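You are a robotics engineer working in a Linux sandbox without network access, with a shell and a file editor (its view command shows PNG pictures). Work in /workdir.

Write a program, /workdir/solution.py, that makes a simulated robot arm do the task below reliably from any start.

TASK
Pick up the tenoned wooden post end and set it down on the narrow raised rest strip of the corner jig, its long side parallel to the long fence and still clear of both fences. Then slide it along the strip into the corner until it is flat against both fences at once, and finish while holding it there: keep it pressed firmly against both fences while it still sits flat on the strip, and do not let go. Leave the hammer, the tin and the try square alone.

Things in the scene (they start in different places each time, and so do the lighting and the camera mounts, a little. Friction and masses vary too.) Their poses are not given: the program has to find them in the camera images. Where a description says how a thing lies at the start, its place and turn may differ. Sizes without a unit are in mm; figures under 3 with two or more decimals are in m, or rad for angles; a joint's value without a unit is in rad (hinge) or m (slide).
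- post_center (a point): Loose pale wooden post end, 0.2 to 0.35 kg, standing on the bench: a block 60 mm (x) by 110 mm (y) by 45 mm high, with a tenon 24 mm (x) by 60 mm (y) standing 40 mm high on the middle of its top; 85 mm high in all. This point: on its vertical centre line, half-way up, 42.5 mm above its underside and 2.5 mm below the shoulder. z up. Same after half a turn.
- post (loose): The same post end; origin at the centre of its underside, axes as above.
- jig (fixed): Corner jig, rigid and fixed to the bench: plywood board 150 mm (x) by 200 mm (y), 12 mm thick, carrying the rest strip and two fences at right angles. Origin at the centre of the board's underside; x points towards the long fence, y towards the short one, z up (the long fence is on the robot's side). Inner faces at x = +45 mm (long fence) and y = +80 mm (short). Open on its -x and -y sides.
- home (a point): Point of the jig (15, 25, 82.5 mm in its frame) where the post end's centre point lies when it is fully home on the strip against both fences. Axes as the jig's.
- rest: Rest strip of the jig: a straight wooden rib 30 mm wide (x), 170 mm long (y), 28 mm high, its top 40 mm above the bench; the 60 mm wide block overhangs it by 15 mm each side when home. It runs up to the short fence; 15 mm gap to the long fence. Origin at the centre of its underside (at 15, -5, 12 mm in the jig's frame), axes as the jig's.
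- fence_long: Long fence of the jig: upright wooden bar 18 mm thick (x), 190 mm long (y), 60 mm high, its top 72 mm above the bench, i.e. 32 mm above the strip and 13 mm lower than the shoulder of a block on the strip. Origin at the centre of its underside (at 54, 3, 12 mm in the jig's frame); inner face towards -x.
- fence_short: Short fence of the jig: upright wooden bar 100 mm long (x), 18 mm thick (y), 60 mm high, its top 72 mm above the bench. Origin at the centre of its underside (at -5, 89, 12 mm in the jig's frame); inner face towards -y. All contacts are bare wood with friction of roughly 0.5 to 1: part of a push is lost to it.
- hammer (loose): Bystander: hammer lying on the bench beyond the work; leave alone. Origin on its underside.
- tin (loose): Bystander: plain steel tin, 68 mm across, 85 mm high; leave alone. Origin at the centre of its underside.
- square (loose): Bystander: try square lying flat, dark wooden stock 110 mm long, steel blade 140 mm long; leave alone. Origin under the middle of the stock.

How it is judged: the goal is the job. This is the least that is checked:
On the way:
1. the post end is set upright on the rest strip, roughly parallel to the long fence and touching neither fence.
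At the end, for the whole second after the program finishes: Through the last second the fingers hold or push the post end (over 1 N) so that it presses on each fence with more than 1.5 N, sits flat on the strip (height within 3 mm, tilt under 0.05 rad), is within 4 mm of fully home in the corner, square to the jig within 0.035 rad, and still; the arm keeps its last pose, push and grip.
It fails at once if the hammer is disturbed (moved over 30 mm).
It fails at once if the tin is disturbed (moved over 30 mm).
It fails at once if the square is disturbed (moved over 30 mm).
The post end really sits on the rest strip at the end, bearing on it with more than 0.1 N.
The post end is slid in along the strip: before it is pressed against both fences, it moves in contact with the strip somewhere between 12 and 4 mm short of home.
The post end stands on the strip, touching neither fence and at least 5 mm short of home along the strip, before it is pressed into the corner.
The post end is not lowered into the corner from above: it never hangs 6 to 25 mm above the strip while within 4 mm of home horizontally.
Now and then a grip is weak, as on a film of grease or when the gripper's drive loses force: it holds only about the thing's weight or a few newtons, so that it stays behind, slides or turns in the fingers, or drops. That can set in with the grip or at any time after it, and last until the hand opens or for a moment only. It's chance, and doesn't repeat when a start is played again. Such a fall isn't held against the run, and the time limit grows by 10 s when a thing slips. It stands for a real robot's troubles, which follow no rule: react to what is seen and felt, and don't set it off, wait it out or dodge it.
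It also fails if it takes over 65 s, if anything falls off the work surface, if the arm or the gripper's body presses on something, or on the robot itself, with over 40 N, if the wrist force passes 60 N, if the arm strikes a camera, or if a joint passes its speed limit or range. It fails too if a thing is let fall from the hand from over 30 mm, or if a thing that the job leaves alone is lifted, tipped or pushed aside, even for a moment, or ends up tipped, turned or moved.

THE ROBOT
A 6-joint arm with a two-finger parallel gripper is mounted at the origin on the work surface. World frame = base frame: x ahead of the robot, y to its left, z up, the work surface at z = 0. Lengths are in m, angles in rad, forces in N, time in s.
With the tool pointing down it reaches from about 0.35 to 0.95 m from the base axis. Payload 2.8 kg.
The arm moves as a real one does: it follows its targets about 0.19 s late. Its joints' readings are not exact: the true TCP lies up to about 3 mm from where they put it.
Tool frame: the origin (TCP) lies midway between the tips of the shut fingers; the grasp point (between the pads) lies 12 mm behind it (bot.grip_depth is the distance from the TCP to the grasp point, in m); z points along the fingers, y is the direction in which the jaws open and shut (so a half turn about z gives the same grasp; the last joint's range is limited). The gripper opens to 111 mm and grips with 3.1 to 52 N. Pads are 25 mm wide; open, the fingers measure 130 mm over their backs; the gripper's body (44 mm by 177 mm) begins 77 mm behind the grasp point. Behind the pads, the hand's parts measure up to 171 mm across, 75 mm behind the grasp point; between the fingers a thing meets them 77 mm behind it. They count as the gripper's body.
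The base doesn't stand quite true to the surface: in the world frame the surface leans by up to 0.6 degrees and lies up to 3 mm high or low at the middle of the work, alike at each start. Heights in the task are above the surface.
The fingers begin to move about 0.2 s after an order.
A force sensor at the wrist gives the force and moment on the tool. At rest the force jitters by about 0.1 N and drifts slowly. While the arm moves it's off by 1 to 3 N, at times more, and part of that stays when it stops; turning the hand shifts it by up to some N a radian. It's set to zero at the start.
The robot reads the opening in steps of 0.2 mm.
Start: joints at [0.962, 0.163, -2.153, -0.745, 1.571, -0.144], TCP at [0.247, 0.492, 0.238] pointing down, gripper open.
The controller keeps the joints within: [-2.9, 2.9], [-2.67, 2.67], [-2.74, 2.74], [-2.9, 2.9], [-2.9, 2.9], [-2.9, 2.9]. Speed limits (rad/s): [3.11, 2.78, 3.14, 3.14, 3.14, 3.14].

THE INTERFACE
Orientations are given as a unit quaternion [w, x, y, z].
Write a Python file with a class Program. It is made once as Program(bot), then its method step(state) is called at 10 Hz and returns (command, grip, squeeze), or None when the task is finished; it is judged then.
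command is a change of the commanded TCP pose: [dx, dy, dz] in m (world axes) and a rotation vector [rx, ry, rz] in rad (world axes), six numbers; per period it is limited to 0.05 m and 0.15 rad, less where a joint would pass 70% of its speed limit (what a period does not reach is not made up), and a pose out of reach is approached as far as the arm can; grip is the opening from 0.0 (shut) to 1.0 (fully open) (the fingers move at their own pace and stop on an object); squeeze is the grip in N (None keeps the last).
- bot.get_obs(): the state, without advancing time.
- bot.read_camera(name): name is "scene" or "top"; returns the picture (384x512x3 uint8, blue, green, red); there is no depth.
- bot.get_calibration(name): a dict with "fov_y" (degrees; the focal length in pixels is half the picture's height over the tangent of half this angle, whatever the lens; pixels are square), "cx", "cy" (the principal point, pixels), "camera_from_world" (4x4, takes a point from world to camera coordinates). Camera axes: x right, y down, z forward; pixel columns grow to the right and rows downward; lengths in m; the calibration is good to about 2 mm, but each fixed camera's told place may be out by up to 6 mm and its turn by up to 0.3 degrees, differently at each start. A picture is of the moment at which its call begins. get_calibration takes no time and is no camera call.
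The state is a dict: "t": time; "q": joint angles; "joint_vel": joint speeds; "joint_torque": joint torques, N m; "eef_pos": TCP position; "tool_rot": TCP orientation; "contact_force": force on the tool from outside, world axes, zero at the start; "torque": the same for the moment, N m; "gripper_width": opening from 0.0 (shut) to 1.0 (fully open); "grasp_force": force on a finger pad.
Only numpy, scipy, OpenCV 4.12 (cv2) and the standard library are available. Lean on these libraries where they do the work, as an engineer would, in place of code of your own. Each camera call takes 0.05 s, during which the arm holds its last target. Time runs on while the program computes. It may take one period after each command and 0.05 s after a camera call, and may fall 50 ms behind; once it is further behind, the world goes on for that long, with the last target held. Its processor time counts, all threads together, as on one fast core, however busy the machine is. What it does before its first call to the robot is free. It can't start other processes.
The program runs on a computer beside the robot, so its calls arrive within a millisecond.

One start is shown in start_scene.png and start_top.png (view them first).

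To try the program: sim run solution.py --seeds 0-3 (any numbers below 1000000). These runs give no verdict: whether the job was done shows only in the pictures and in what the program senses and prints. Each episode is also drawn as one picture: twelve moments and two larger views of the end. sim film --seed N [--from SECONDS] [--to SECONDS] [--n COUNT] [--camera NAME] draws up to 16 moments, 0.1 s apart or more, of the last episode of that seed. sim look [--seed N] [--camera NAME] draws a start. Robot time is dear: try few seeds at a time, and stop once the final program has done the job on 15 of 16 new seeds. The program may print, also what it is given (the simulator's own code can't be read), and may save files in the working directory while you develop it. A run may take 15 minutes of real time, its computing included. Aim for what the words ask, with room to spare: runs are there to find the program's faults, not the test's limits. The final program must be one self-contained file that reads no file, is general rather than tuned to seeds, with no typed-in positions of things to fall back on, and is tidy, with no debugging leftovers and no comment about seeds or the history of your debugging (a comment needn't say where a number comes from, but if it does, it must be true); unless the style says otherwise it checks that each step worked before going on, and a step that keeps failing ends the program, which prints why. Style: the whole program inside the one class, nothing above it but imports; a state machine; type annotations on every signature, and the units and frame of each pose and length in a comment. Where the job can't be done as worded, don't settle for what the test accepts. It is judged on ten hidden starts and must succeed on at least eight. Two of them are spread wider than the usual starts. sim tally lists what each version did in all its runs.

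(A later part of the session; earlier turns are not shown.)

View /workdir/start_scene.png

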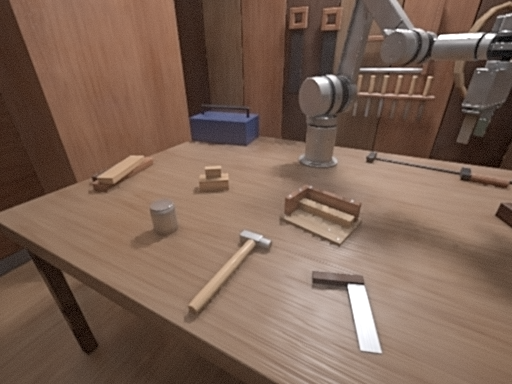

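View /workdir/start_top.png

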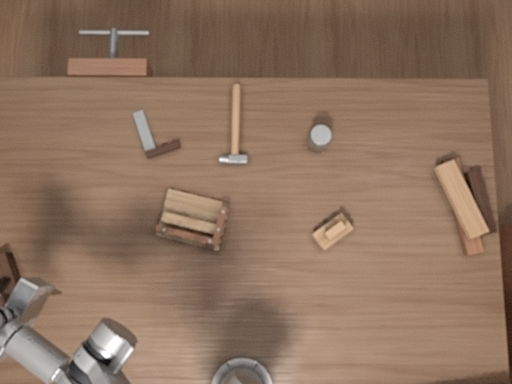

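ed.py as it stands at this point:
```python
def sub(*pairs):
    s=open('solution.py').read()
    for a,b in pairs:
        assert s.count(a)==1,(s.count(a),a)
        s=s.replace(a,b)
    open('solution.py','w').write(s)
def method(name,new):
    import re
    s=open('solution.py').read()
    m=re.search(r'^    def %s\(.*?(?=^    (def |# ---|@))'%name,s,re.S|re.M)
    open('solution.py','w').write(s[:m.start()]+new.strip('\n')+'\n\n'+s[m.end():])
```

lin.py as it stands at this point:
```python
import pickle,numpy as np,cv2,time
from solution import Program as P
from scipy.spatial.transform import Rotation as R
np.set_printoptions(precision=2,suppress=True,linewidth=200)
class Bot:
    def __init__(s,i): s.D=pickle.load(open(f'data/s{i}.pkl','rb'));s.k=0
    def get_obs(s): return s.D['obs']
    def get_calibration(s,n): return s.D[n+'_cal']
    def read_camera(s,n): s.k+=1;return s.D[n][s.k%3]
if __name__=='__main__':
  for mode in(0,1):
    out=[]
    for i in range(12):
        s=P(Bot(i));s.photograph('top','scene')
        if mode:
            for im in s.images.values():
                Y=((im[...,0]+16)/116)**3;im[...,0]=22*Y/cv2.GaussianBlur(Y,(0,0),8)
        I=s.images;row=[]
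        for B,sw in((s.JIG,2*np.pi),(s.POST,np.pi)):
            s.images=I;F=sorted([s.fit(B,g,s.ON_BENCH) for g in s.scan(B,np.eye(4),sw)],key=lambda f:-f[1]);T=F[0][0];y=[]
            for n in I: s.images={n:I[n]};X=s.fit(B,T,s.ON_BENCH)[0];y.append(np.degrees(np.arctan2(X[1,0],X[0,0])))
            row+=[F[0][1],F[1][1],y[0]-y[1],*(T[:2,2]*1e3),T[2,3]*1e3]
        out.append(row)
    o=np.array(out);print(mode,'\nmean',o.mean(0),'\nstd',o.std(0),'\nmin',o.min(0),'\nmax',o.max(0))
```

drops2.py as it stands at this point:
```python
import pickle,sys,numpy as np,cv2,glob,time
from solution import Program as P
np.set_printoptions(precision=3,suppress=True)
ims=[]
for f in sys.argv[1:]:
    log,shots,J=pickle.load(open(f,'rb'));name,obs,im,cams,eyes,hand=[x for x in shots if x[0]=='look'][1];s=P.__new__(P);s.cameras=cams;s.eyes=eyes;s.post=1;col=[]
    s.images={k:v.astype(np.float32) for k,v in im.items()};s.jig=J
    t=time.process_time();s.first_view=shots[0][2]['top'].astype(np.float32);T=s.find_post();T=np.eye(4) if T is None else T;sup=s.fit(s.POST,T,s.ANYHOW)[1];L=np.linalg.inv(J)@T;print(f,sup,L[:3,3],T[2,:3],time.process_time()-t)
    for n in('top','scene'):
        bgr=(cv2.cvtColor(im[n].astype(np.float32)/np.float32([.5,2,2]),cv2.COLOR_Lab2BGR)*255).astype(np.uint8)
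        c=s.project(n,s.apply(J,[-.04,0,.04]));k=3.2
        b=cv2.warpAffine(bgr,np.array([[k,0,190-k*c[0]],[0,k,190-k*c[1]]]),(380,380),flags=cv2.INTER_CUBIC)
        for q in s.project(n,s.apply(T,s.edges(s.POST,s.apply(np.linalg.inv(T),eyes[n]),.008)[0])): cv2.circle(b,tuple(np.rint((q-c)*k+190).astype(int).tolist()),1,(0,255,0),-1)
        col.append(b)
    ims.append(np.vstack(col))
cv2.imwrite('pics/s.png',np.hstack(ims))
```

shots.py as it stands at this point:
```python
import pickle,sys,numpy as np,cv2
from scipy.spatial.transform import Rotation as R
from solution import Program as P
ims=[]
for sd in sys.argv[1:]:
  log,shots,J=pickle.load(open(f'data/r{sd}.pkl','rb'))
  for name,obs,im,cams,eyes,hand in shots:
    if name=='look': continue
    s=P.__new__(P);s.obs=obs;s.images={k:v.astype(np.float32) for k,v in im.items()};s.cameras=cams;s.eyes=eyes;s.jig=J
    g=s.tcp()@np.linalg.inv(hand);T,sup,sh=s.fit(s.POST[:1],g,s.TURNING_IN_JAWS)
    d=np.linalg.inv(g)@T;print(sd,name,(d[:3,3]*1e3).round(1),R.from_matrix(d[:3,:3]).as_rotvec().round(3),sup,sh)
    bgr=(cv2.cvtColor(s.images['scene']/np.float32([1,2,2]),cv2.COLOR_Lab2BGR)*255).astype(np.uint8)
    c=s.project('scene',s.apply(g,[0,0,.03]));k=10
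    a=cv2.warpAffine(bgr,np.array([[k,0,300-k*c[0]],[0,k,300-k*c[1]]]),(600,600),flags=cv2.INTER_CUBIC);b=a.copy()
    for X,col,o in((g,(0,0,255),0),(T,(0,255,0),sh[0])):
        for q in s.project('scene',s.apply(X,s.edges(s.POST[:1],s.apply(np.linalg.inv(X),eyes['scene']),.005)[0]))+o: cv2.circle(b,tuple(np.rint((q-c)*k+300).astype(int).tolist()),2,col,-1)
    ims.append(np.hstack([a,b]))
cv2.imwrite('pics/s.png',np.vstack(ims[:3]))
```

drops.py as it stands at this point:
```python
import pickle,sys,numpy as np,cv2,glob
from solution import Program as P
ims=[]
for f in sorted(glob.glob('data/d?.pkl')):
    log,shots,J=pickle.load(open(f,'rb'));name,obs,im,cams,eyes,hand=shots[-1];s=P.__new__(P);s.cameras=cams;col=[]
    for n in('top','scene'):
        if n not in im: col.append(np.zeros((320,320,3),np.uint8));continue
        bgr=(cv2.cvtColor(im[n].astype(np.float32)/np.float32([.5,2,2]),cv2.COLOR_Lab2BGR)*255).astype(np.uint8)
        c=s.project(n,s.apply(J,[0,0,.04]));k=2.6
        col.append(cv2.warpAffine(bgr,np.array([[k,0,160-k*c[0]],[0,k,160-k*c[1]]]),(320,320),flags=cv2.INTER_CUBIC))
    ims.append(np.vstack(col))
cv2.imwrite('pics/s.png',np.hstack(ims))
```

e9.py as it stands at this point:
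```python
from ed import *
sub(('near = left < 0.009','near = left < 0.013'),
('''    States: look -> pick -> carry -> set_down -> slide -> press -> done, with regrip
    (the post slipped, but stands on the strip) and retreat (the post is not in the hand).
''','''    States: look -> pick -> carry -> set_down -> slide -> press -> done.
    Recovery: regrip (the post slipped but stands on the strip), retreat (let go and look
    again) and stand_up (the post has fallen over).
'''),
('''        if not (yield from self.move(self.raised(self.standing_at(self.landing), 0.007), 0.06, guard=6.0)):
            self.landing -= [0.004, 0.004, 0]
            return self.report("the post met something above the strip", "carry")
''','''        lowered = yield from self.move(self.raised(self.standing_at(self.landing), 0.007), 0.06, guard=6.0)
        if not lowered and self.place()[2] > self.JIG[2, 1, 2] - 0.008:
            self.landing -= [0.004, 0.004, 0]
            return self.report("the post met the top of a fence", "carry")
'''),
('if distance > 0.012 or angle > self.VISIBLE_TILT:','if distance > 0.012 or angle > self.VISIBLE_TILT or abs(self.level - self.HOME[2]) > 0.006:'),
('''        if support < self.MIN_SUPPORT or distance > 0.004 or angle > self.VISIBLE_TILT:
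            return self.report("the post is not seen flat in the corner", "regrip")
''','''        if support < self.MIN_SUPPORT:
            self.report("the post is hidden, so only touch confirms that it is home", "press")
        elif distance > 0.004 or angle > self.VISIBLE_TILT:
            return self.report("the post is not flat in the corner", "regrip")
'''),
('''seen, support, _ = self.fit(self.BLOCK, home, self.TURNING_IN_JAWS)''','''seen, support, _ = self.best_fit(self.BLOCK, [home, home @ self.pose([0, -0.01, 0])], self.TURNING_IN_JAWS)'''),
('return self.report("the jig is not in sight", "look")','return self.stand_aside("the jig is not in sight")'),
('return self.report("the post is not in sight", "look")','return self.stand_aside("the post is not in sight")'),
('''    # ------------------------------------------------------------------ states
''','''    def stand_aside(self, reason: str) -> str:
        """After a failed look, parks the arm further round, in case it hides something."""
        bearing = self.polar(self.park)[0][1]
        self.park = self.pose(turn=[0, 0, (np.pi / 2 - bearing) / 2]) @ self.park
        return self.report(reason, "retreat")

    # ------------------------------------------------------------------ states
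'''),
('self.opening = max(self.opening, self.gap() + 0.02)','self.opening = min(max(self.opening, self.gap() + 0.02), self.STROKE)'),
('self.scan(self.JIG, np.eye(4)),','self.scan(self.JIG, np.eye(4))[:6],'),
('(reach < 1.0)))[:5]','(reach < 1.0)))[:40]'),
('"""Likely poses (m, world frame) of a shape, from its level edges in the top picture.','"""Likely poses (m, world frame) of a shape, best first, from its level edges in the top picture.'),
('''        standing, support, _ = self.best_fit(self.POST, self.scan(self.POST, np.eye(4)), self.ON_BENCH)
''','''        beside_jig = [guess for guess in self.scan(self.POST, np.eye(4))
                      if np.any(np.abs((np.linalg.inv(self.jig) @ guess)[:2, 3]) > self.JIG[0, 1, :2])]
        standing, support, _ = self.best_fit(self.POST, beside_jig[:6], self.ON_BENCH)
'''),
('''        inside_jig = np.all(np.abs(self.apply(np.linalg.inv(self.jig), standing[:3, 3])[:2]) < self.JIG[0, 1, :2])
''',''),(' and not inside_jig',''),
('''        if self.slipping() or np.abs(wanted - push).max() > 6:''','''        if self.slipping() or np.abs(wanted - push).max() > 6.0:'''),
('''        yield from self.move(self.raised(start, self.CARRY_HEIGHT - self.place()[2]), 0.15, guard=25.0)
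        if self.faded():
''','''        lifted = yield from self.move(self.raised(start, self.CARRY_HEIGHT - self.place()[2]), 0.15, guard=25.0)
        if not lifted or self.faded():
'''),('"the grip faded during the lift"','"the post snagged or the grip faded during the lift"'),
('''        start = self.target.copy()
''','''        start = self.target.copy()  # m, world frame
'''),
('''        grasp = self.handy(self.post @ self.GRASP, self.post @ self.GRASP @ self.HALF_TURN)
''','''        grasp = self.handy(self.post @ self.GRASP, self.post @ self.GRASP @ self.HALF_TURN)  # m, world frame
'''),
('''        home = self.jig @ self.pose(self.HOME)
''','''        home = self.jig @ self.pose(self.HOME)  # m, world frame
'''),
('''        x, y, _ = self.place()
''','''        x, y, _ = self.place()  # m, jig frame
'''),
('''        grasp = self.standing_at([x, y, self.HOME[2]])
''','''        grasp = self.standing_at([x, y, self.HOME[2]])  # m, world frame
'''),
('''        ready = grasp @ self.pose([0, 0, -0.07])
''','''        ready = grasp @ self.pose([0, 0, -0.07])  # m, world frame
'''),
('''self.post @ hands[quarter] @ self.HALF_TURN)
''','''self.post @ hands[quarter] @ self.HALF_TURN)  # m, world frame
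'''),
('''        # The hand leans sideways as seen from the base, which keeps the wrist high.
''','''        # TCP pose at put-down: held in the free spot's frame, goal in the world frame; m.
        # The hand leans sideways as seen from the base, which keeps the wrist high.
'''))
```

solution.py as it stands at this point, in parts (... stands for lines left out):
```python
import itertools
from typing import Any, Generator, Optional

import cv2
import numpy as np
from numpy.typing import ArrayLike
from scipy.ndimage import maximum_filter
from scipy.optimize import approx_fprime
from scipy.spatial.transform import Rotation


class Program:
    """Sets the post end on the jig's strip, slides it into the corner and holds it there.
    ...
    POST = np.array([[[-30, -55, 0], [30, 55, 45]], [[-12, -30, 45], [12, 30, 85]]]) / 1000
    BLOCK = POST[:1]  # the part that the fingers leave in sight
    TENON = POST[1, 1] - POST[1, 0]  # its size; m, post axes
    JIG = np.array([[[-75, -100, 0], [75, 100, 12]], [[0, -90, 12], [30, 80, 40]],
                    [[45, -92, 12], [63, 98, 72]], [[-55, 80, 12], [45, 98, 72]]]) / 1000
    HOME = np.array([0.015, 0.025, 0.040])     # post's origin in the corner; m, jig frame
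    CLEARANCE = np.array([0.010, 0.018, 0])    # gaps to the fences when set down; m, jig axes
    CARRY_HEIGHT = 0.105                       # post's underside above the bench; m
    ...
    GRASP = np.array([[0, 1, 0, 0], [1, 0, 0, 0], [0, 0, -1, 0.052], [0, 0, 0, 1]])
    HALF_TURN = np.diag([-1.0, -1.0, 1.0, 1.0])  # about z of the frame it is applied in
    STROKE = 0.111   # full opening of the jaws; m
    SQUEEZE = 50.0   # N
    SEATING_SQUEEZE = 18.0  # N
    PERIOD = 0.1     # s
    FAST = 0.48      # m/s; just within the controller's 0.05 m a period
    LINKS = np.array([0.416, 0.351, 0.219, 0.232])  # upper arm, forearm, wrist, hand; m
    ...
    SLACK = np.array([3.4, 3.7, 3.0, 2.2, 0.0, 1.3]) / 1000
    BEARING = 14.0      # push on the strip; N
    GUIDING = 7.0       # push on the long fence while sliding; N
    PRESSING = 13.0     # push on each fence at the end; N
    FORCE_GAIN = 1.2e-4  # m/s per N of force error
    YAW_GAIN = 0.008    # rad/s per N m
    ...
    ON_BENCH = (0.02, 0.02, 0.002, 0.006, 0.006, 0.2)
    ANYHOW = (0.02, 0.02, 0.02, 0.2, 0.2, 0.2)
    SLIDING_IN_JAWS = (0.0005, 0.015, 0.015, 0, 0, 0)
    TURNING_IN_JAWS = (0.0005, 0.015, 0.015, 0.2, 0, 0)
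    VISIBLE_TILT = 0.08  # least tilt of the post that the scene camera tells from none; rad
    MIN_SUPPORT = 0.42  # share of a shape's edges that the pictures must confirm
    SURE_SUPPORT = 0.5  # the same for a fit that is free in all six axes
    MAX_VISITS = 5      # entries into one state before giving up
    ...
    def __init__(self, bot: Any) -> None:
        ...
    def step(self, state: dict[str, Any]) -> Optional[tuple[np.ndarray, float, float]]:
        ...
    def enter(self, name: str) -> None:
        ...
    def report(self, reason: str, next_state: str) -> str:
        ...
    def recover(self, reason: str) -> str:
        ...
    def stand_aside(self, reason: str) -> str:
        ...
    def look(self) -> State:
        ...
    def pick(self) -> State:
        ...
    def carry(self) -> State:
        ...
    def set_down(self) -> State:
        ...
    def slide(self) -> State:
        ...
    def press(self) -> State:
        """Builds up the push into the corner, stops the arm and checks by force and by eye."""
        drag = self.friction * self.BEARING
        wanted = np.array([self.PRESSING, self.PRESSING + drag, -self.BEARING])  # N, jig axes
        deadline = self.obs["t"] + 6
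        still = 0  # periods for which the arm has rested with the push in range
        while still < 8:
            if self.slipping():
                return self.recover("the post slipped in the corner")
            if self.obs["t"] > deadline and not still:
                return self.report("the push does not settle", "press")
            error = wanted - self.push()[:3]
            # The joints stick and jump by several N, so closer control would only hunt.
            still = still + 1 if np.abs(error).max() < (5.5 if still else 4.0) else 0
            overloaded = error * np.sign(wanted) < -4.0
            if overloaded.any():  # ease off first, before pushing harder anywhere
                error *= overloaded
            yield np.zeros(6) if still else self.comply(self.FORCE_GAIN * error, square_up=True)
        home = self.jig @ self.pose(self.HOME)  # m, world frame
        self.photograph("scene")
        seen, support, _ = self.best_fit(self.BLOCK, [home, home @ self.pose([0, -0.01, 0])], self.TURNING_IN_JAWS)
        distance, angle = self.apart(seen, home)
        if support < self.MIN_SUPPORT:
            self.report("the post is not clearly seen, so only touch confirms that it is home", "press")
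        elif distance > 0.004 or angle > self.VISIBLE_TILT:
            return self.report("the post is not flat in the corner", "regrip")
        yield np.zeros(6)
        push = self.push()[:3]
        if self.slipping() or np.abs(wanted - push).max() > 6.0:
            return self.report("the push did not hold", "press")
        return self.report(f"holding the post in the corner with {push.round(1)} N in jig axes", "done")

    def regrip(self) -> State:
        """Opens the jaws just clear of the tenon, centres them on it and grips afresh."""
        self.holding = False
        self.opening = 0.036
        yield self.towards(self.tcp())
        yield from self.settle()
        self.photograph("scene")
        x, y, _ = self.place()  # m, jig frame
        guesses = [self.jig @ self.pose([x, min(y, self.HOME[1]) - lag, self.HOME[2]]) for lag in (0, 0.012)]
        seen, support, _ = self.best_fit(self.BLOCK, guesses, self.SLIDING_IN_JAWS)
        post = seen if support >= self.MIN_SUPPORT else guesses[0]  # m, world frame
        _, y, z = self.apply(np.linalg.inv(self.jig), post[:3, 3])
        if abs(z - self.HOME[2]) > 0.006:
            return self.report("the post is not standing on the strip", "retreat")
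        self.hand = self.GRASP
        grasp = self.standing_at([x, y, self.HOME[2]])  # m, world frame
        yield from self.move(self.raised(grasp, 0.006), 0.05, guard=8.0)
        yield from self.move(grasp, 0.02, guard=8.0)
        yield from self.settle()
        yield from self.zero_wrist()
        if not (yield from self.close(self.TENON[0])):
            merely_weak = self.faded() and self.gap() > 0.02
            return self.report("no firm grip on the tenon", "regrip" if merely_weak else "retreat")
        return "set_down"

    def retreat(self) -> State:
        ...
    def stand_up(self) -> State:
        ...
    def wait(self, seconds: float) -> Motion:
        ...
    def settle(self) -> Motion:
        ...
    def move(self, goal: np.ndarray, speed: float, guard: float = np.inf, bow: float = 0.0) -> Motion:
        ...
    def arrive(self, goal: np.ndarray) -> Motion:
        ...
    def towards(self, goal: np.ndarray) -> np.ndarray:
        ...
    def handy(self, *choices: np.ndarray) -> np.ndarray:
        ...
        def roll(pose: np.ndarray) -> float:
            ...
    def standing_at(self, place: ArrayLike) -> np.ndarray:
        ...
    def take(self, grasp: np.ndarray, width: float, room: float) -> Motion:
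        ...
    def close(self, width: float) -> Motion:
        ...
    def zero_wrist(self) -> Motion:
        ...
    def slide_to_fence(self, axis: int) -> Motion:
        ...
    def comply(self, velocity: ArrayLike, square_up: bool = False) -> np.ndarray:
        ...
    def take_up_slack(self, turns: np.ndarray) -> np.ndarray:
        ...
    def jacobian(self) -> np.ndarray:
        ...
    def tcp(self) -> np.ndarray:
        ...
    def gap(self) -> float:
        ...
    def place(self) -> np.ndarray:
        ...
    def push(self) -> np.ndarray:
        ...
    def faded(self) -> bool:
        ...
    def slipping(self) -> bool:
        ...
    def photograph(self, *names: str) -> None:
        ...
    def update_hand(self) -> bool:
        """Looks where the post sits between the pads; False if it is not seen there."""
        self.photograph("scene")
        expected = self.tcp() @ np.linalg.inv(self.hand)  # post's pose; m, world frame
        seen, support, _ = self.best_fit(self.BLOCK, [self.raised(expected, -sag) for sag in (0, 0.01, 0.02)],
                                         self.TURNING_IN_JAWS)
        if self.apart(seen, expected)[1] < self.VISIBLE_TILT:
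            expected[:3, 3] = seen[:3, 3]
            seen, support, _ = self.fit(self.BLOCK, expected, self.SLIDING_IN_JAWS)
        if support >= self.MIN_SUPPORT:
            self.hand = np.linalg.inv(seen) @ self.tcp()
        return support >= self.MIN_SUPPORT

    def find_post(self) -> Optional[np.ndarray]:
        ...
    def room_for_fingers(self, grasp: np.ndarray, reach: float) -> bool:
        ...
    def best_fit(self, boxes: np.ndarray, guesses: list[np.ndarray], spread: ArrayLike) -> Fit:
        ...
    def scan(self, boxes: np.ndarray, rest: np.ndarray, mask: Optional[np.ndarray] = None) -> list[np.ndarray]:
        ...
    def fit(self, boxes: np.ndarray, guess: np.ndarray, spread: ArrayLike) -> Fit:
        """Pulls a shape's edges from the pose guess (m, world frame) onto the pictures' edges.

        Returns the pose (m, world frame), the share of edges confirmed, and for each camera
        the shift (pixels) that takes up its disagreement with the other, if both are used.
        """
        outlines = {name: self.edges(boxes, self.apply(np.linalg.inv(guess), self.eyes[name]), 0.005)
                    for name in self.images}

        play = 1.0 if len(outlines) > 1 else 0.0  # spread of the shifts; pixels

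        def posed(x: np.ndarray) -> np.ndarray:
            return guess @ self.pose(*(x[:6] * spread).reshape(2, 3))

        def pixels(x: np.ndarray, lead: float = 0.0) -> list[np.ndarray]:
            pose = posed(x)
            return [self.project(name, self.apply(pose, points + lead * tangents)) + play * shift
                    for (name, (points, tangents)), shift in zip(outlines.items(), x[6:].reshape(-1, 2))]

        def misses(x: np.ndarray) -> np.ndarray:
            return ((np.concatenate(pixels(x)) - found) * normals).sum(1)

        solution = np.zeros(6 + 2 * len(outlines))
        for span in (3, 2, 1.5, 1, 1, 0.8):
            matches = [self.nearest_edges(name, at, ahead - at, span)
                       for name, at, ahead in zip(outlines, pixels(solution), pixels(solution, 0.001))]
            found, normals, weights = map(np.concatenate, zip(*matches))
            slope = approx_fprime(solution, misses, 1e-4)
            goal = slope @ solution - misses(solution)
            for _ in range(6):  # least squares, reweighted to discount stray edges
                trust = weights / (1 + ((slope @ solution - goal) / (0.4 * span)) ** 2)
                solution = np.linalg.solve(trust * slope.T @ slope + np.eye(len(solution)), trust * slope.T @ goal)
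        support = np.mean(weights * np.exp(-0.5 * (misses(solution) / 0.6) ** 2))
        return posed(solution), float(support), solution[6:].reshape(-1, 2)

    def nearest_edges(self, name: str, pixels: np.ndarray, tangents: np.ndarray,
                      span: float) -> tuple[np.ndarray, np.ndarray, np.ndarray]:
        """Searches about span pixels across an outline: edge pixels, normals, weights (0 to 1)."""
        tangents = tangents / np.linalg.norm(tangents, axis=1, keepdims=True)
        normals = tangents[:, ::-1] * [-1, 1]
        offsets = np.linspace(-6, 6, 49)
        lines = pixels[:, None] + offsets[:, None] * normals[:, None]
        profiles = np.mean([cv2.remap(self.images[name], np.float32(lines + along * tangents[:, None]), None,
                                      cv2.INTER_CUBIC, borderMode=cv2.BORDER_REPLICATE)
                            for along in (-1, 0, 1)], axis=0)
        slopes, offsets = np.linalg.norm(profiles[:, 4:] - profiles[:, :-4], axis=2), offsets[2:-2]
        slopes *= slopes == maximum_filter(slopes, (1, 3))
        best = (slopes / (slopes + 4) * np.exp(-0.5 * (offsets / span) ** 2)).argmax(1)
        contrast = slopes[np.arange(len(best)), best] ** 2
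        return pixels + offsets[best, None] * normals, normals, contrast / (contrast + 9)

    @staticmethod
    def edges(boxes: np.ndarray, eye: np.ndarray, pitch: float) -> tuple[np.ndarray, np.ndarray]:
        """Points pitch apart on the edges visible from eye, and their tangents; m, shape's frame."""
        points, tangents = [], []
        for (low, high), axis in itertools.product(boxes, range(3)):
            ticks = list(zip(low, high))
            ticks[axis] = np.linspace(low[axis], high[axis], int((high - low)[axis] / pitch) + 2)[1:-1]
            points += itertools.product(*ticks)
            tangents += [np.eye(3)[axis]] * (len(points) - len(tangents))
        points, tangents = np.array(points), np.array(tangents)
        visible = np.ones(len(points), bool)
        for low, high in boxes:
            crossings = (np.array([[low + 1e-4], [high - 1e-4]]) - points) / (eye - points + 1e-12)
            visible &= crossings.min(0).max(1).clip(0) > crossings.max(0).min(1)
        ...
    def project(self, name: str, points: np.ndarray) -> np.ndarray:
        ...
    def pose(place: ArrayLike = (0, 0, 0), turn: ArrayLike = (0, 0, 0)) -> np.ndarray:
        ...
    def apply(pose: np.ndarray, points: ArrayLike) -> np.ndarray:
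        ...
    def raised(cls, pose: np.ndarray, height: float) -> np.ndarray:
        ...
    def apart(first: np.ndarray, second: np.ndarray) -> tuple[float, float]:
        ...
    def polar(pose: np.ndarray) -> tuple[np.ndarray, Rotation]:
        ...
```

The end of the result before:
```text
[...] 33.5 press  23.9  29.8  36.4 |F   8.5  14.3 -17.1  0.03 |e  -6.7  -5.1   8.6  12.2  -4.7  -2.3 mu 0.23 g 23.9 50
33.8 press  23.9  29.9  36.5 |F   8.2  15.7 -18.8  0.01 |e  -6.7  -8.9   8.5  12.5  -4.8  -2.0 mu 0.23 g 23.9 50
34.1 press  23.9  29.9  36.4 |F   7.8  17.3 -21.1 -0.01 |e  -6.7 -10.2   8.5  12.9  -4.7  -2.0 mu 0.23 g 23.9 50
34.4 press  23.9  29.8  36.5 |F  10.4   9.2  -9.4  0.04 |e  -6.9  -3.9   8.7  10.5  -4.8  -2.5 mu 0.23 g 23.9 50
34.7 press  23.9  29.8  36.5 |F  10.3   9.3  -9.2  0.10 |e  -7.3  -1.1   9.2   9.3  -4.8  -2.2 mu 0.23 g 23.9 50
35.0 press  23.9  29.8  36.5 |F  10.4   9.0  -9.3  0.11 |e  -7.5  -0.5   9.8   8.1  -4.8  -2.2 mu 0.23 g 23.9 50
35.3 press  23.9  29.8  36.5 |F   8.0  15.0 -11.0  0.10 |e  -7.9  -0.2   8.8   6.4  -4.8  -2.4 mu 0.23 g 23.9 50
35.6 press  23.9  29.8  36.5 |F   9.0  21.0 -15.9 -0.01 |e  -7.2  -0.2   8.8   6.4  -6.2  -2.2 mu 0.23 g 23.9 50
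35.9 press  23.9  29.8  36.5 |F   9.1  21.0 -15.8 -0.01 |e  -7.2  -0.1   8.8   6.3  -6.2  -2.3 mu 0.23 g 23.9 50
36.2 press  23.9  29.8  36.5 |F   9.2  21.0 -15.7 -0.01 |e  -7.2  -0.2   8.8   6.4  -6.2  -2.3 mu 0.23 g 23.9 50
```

```bash
cd /workdir; cat > ov.py <<'E'
import pickle,sys,numpy as np,cv2
from solution import Program as P
ims=[]
for sd in sys.argv[1:]:
    log,shots,J=pickle.load(open(f'data/r{sd}.pkl','rb'));s=P.__new__(P);s.cameras=shots[-1][3];eyes=s.eyes=shots[0][4];row=[]
    pr=[x for x in shots if x[0]=='press'][0]
    print(sd,J[:3,3],J[:2,2],[((shots[-1][3][n]-shots[0][3][n])[:2,3]/shots[0][3][n][2,3]).round(2) for n in('top','scene')])
    for n,sh in(('top',shots[0]),('scene',shots[0]),('scene',pr)):
        bgr=(cv2.cvtColor(sh[2][n].astype(np.float32)/np.float32([.5,2,2]),cv2.COLOR_Lab2BGR)*255).astype(np.uint8)
        c=s.project(n,s.apply(J,[0,0,.04]));k=6
        b=cv2.warpAffine(bgr,np.array([[k,0,300-k*c[0]],[0,k,240-k*c[1]]]),(600,480),flags=cv2.INTER_CUBIC)
        X,B=(J@s.pose(s.HOME),s.BLOCK) if sh is pr else (J,s.JIG)
        for q in s.project(n,s.apply(X,s.edges(B,s.apply(np.linalg.inv(X),eyes[n]),.006)[0])): cv2.circle(b,tuple(np.rint((q-c)*k+[300,240]).astype(int).tolist()),1,(0,255,0),-1)
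        row.append(b)
    ims.append(np.hstack(row))
cv2.imwrite('pics/s.png',np.vstack(ims))
E
python3 ov.py 102 105 103
```

View /workdir/pics/s.png

```text
102 [0.50041547 0.33301063 0.00165215] [-0.00147286 -0.00851731] [array([ 0.53, -0.88]), array([ 0.64, -0.97])]
105 [5.11002220e-01 2.25822852e-01 4.81481273e-04] [-0.00175817 -0.00262462] [array([-0.8 , -0.48]), array([-0.28, -0.42])]
103 [ 0.45692809 -0.34620449 -0.0017709 ] [-0.00129238 -0.00351515] [array([-0.88,  0.45]), array([-1.49,  0.51])]
```

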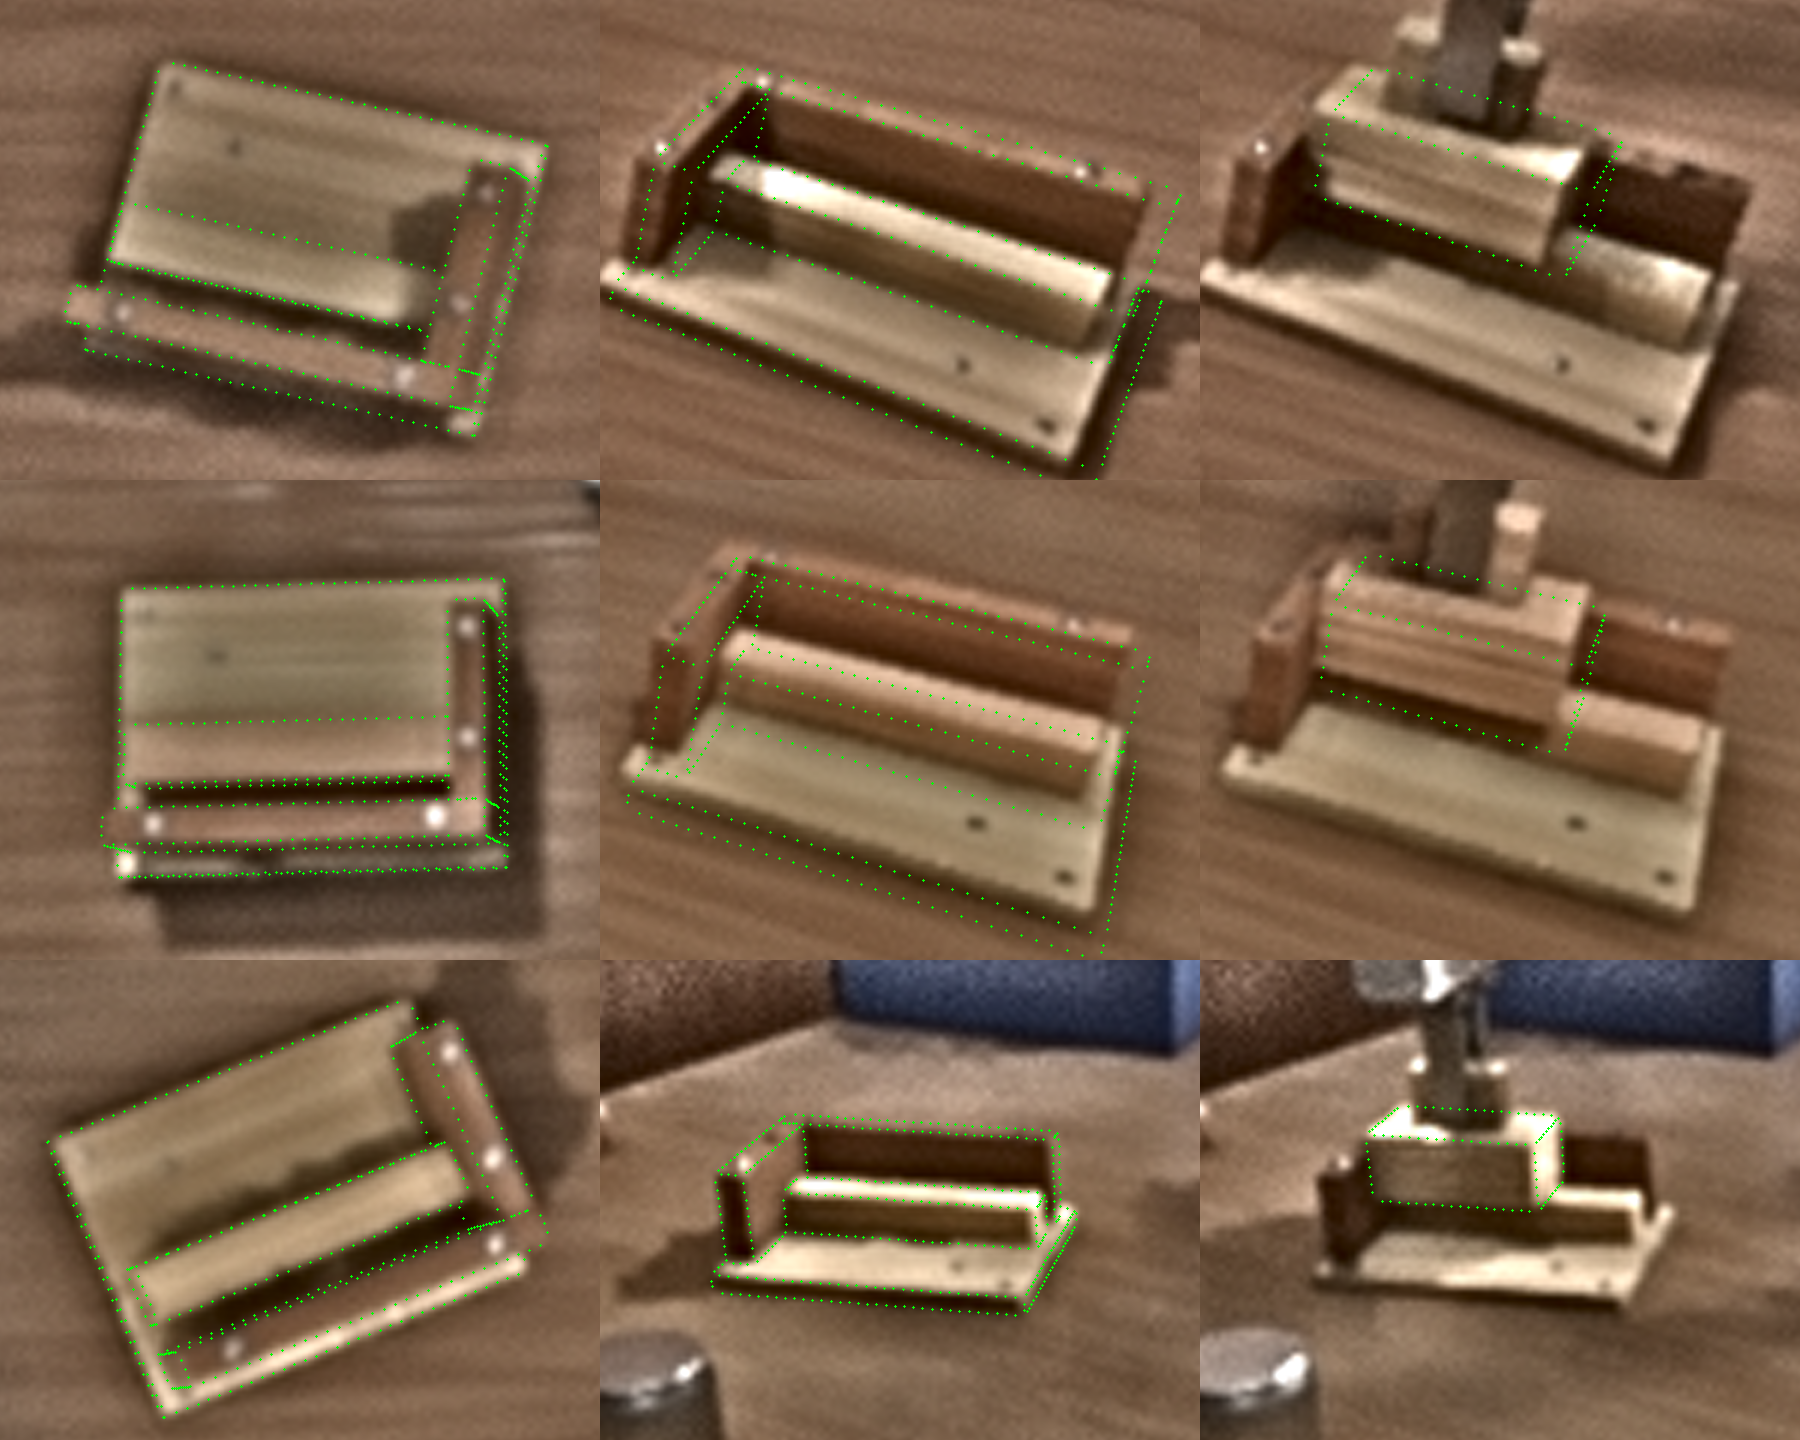

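```bash
cd /workdir; cat > e13.py <<'E'
from ed import *
method('nearest_edges','''
    def nearest_edges(self, name: str, pixels: np.ndarray, tangents: np.ndarray,
                      seek: int, span: float) -> tuple[np.ndarray, np.ndarray, np.ndarray]:
        """Matches an outline to a picture's edges: their pixels, normals and weights (0 to 1).

        The outline as a whole is first shifted by up to seek pixels to where it meets most
        edges; each point then takes the best edge within about span pixels.
        """
        tangents = tangents / np.linalg.norm(tangents, axis=1, keepdims=True)
        normals = tangents[:, ::-1] * [-1, 1]
        each = np.arange(len(pixels))
        offsets = np.arange(-6 * seek - 16, 6 * seek + 17) / 4
        lines = pixels[:, None] + offsets[:, None] * normals[:, None]
        profiles = np.mean([cv2.remap(self.images[name], np.float32(lines + along * tangents[:, None]), None,
                                      cv2.INTER_CUBIC, borderMode=cv2.BORDER_REPLICATE)
                            for along in (-1, 0, 1)], axis=0)
        slopes, offsets = np.linalg.norm(profiles[:, 4:] - profiles[:, :-4], axis=2), offsets[2:-2]
        slopes *= slopes == maximum_filter(slopes, (1, 3))
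        weights = slopes ** 2 / (slopes ** 2 + 9)
        shifts = np.mgrid[-2 * seek:2 * seek + 1, -2 * seek:2 * seek + 1].reshape(2, -1).T / 2 @ normals.T
        votes = gaussian_filter1d(weights, 2 * span)[each, np.rint(4 * (shifts - offsets[0])).astype(int)]
        centres = shifts[votes.sum(1).argmax()]
        best = (slopes / (slopes + 4) * np.exp(-0.5 * ((offsets - centres[:, None]) / span) ** 2)).argmax(1)
        return pixels + offsets[best, None] * normals, normals, weights[each, best]
''')
sub(('import maximum_filter','import gaussian_filter1d, maximum_filter'),
('for span in (3, 2, 1.5, 1, 1, 0.8):','for seek, span in ((8, 2.5), (6, 1.5), (6, 1), (0, 1), (0, 0.8)):  # pixels'),
('ahead - at, span)','ahead - at, seek, span)'),
('''            for _ in range(6):  # least squares, reweighted to discount stray edges
                trust = weights / (1 + ((slope @ solution - goal) / (0.4 * span)) ** 2)
                solution = np.linalg.solve(trust * slope.T @ slope + np.eye(len(solution)), trust * slope.T @ goal)
''','''            trust = weights
            for _ in range(6):  # least squares, reweighted to discount stray edges
                solution = np.linalg.solve(trust * slope.T @ slope + np.eye(len(solution)), trust * slope.T @ goal)
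                trust = weights / (1 + ((slope @ solution - goal) / (0.4 * span)) ** 2)
'''),
('for sag in (0, 0.01, 0.02)]','for sag in (0, 0.015)]'),
('self.best_fit(self.BLOCK, [home, home @ self.pose([0, -0.01, 0])], self.TURNING_IN_JAWS)','self.fit(self.BLOCK, home, self.TURNING_IN_JAWS)'),
('''        guesses = [self.jig @ self.pose([x, min(y, self.HOME[1]) - lag, self.HOME[2]]) for lag in (0, 0.012)]
        seen, support, _ = self.best_fit(self.BLOCK, guesses, self.SLIDING_IN_JAWS)
''','''        felt = self.jig @ self.pose([x, min(y, self.HOME[1]), self.HOME[2]])  # post's pose; m, world frame
        seen, support, _ = self.fit(self.BLOCK, felt, self.SLIDING_IN_JAWS)
'''),('else guesses[0]','else felt'))
E
python3 e13.py; cat > ev.py <<'E'
import pickle,sys,numpy as np,cv2,glob,time
from scipy.spatial.transform import Rotation as R
from solution import Program as P
from lin import Bot
np.set_printoptions(precision=2,suppress=True,linewidth=220)
def sups(s,B,G): 
    F=[s.fit(B,g,s.ON_BENCH) for g in G];b=max(F,key=lambda f:f[1])
    return b,max([f[1] for f in F if np.linalg.norm(f[0][:3,3]-b[0][:3,3])>.004]+[0])
E=[]
for f in sorted(glob.glob('data/r*.pkl'))+['data/s8.pkl','data/s11.pkl']:
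    log=shots=[]
    if '/s' in f: s=P(Bot(int(f[6:-4])));s.photograph('top','scene')
    else:
        log,shots,J=pickle.load(open(f,'rb'));s=P.__new__(P);s.cameras={k:v.copy() for k,v in shots[0][3].items()};s.eyes=shots[0][4];s.post=None
        s.images={k:v.astype(np.float32) for k,v in shots[0][2].items()}
    t=time.process_time()
    (s.jig,sup,sh),sec=sups(s,s.JIG,s.scan(s.JIG,np.eye(4))[:6])
    for c,k in zip(s.cameras.values(),sh): c[:2]+=np.outer(k,c[2])
    (T,ps,psh),psec=sups(s,s.POST,[g for g in s.scan(s.POST,np.eye(4)) if np.any(np.abs((np.linalg.inv(s.jig)@g)[:2,3])>s.JIG[0,1,:2])][:6])
    out=[f[5:-4],'%.1fs'%(time.process_time()-t),np.array([sup,sec]),sh.ravel(),'post',np.array([ps,psec]),psh.ravel()]
    pr=[x for x in shots if x[0]=='press']
    if pr:
        e=(s.apply(np.linalg.inv(s.jig),pr[0][1]['eef_pos'])[0]-.015)*1e3;E.append(e)
        s.images={'scene':pr[0][2]['scene'].astype(np.float32)};g=s.jig@s.pose(s.HOME);X,hs,_=s.fit(s.BLOCK,g,s.TURNING_IN_JAWS);d=np.linalg.inv(g)@X
        out+=['xerr %.1f'%e,'home',d[1:3,3]*1e3,'%.3f %.2f'%(d[2,1],hs)]
    print(*out)
print(np.mean(E),np.std(E))
E
OMP_NUM_THREADS=1 python3 ev.py; OMP_NUM_THREADS=1 python3 drops2.py data/d[1-5].pkl data/r10.pkl
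```

```text
r0 1.0s [0.69 0.38] [-0.24 -0.18 -0.26 -0.93] post [0.66 0.36] [-0.12  0.23 -0.18  0.3 ]
r1 0.9s [0.68 0.34] [-1.03  1.02 -1.75  1.73] post [0.59 0.29] [-0.48 -0.34 -0.05 -0.02] xerr 4.6 home [ 0.92 -0.59] -0.016 0.58
r10 0.9s [0.64 0.34] [ 0.07  0.75 -0.04  0.42] post [0.62 0.32] [ 0.04  0.32 -0.17  0.84] xerr -2.5 home [-0.62  0.98] -0.005 0.58
r100 0.9s [0.65 0.39] [ 2.47  1.07  1.39 -0.37] post [0.58 0.32] [-0.29  0.52 -0.51  0.43] xerr 0.7 home [-0.03  1.21] -0.007 0.63
r102 0.9s [0.66 0.37] [-1.84 -2.23 -0.29 -0.88] post [0.65 0.38] [0.52 0.18 0.43 1.51] xerr 0.9 home [-0.47  0.54] -0.022 0.57
r103 0.9s [0.65 0.4 ] [-1.01  0.28 -1.6   0.55] post [0.69 0.31] [-0.67 -0.1  -0.67 -0.33] xerr 8.6 home [ 1.2  -0.43] -0.008 0.62
r105 1.0s [0.6  0.35] [-2.24 -1.6  -0.85 -2.2 ] post [0.53 0.31] [ 0.24  0.56 -0.14  1.18] xerr 3.5 home [  0.97 -18.85] -0.011 0.53
r2 1.0s [0.65 0.41] [-0.6  -1.24  0.37 -0.71] post [0.64 0.33] [0.22 0.05 0.21 0.87] xerr -1.3 home [ 0.23 -0.13] -0.014 0.59
r3 1.0s [0.57 0.28] [0.81 0.27 0.59 1.46] post [0.65 0.32] [-0.03 -0.42  0.23 -0.33] xerr 3.8 home [1.05 1.15] -0.003 0.62
r4 1.0s [0.63 0.35] [ 0.27 -0.22  0.2  -0.72] post [0.59 0.3 ] [-0.5   0.45 -0.81  0.23] xerr -4.4 home [-0.28  0.85] -0.010 0.57
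r5 1.0s [0.64 0.31] [-0.27  0.6  -0.97  0.06] post [0.59 0.3 ] [ 0.36 -0.36  0.52 -0.88]
r6 0.9s [0.58 0.32] [-0.16  0.27 -0.41 -0.2 ] post [0.61 0.37] [-0.12  0.19 -0.24  0.6 ] xerr 1.0 home [-1.09  1.15] -0.025 0.58
r7 0.9s [0.56 0.25] [ 0.77 -0.14  0.82  0.33] post [0.62 0.36] [ 0.03 -0.24  0.17 -0.5 ] xerr 0.9 home [-0.63  1.08] 0.001 0.61
r9 1.0s [0.64 0.32] [-0.34 -1.29  0.23 -0.11] post [0.55 0.38] [-0.57 -0.93  0.26 -0.55]
s8 0.9s [0.61 0.43] [ 0.88  1.21 -0.4   0.72] post [0.66 0.39] [-0.01  0.11 -0.07  0.59]
s11 0.9s [0.65 0.37] [-0.97  1.08 -1.12  0.57] post [0.6  0.32] [ 0.06  0.24 -0.18  0.53]
1.4423596724901928 3.431393831605717
data/d1.pkl 0.23120996337882369 [ 0.41   0.464 -0.   ] [0. 0. 1.] 1.9116011249999998
data/d2.pkl 0.6568654948923635 [-0.083  0.007  0.042] [-0.947  0.014 -0.322] 1.9433679769999999
data/d3.pkl 0.5915248053480624 [-0.078  0.031  0.042] [-0.948 -0.011 -0.319] 1.9989178260000005
data/d4.pkl 0.6625480828839465 [-0.078 -0.07   0.043] [-0.948  0.003 -0.318] 1.9714139799999995
data/d5.pkl 0.6013841259452415 [ 0.009 -0.011  0.039] [-0.004 -0.006  1.   ] 1.921698558000001
data/r10.pkl 0.28392953839408985 [ 0.505  0.335 -0.001] [0. 0. 1.] 1.9412212479999997
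```

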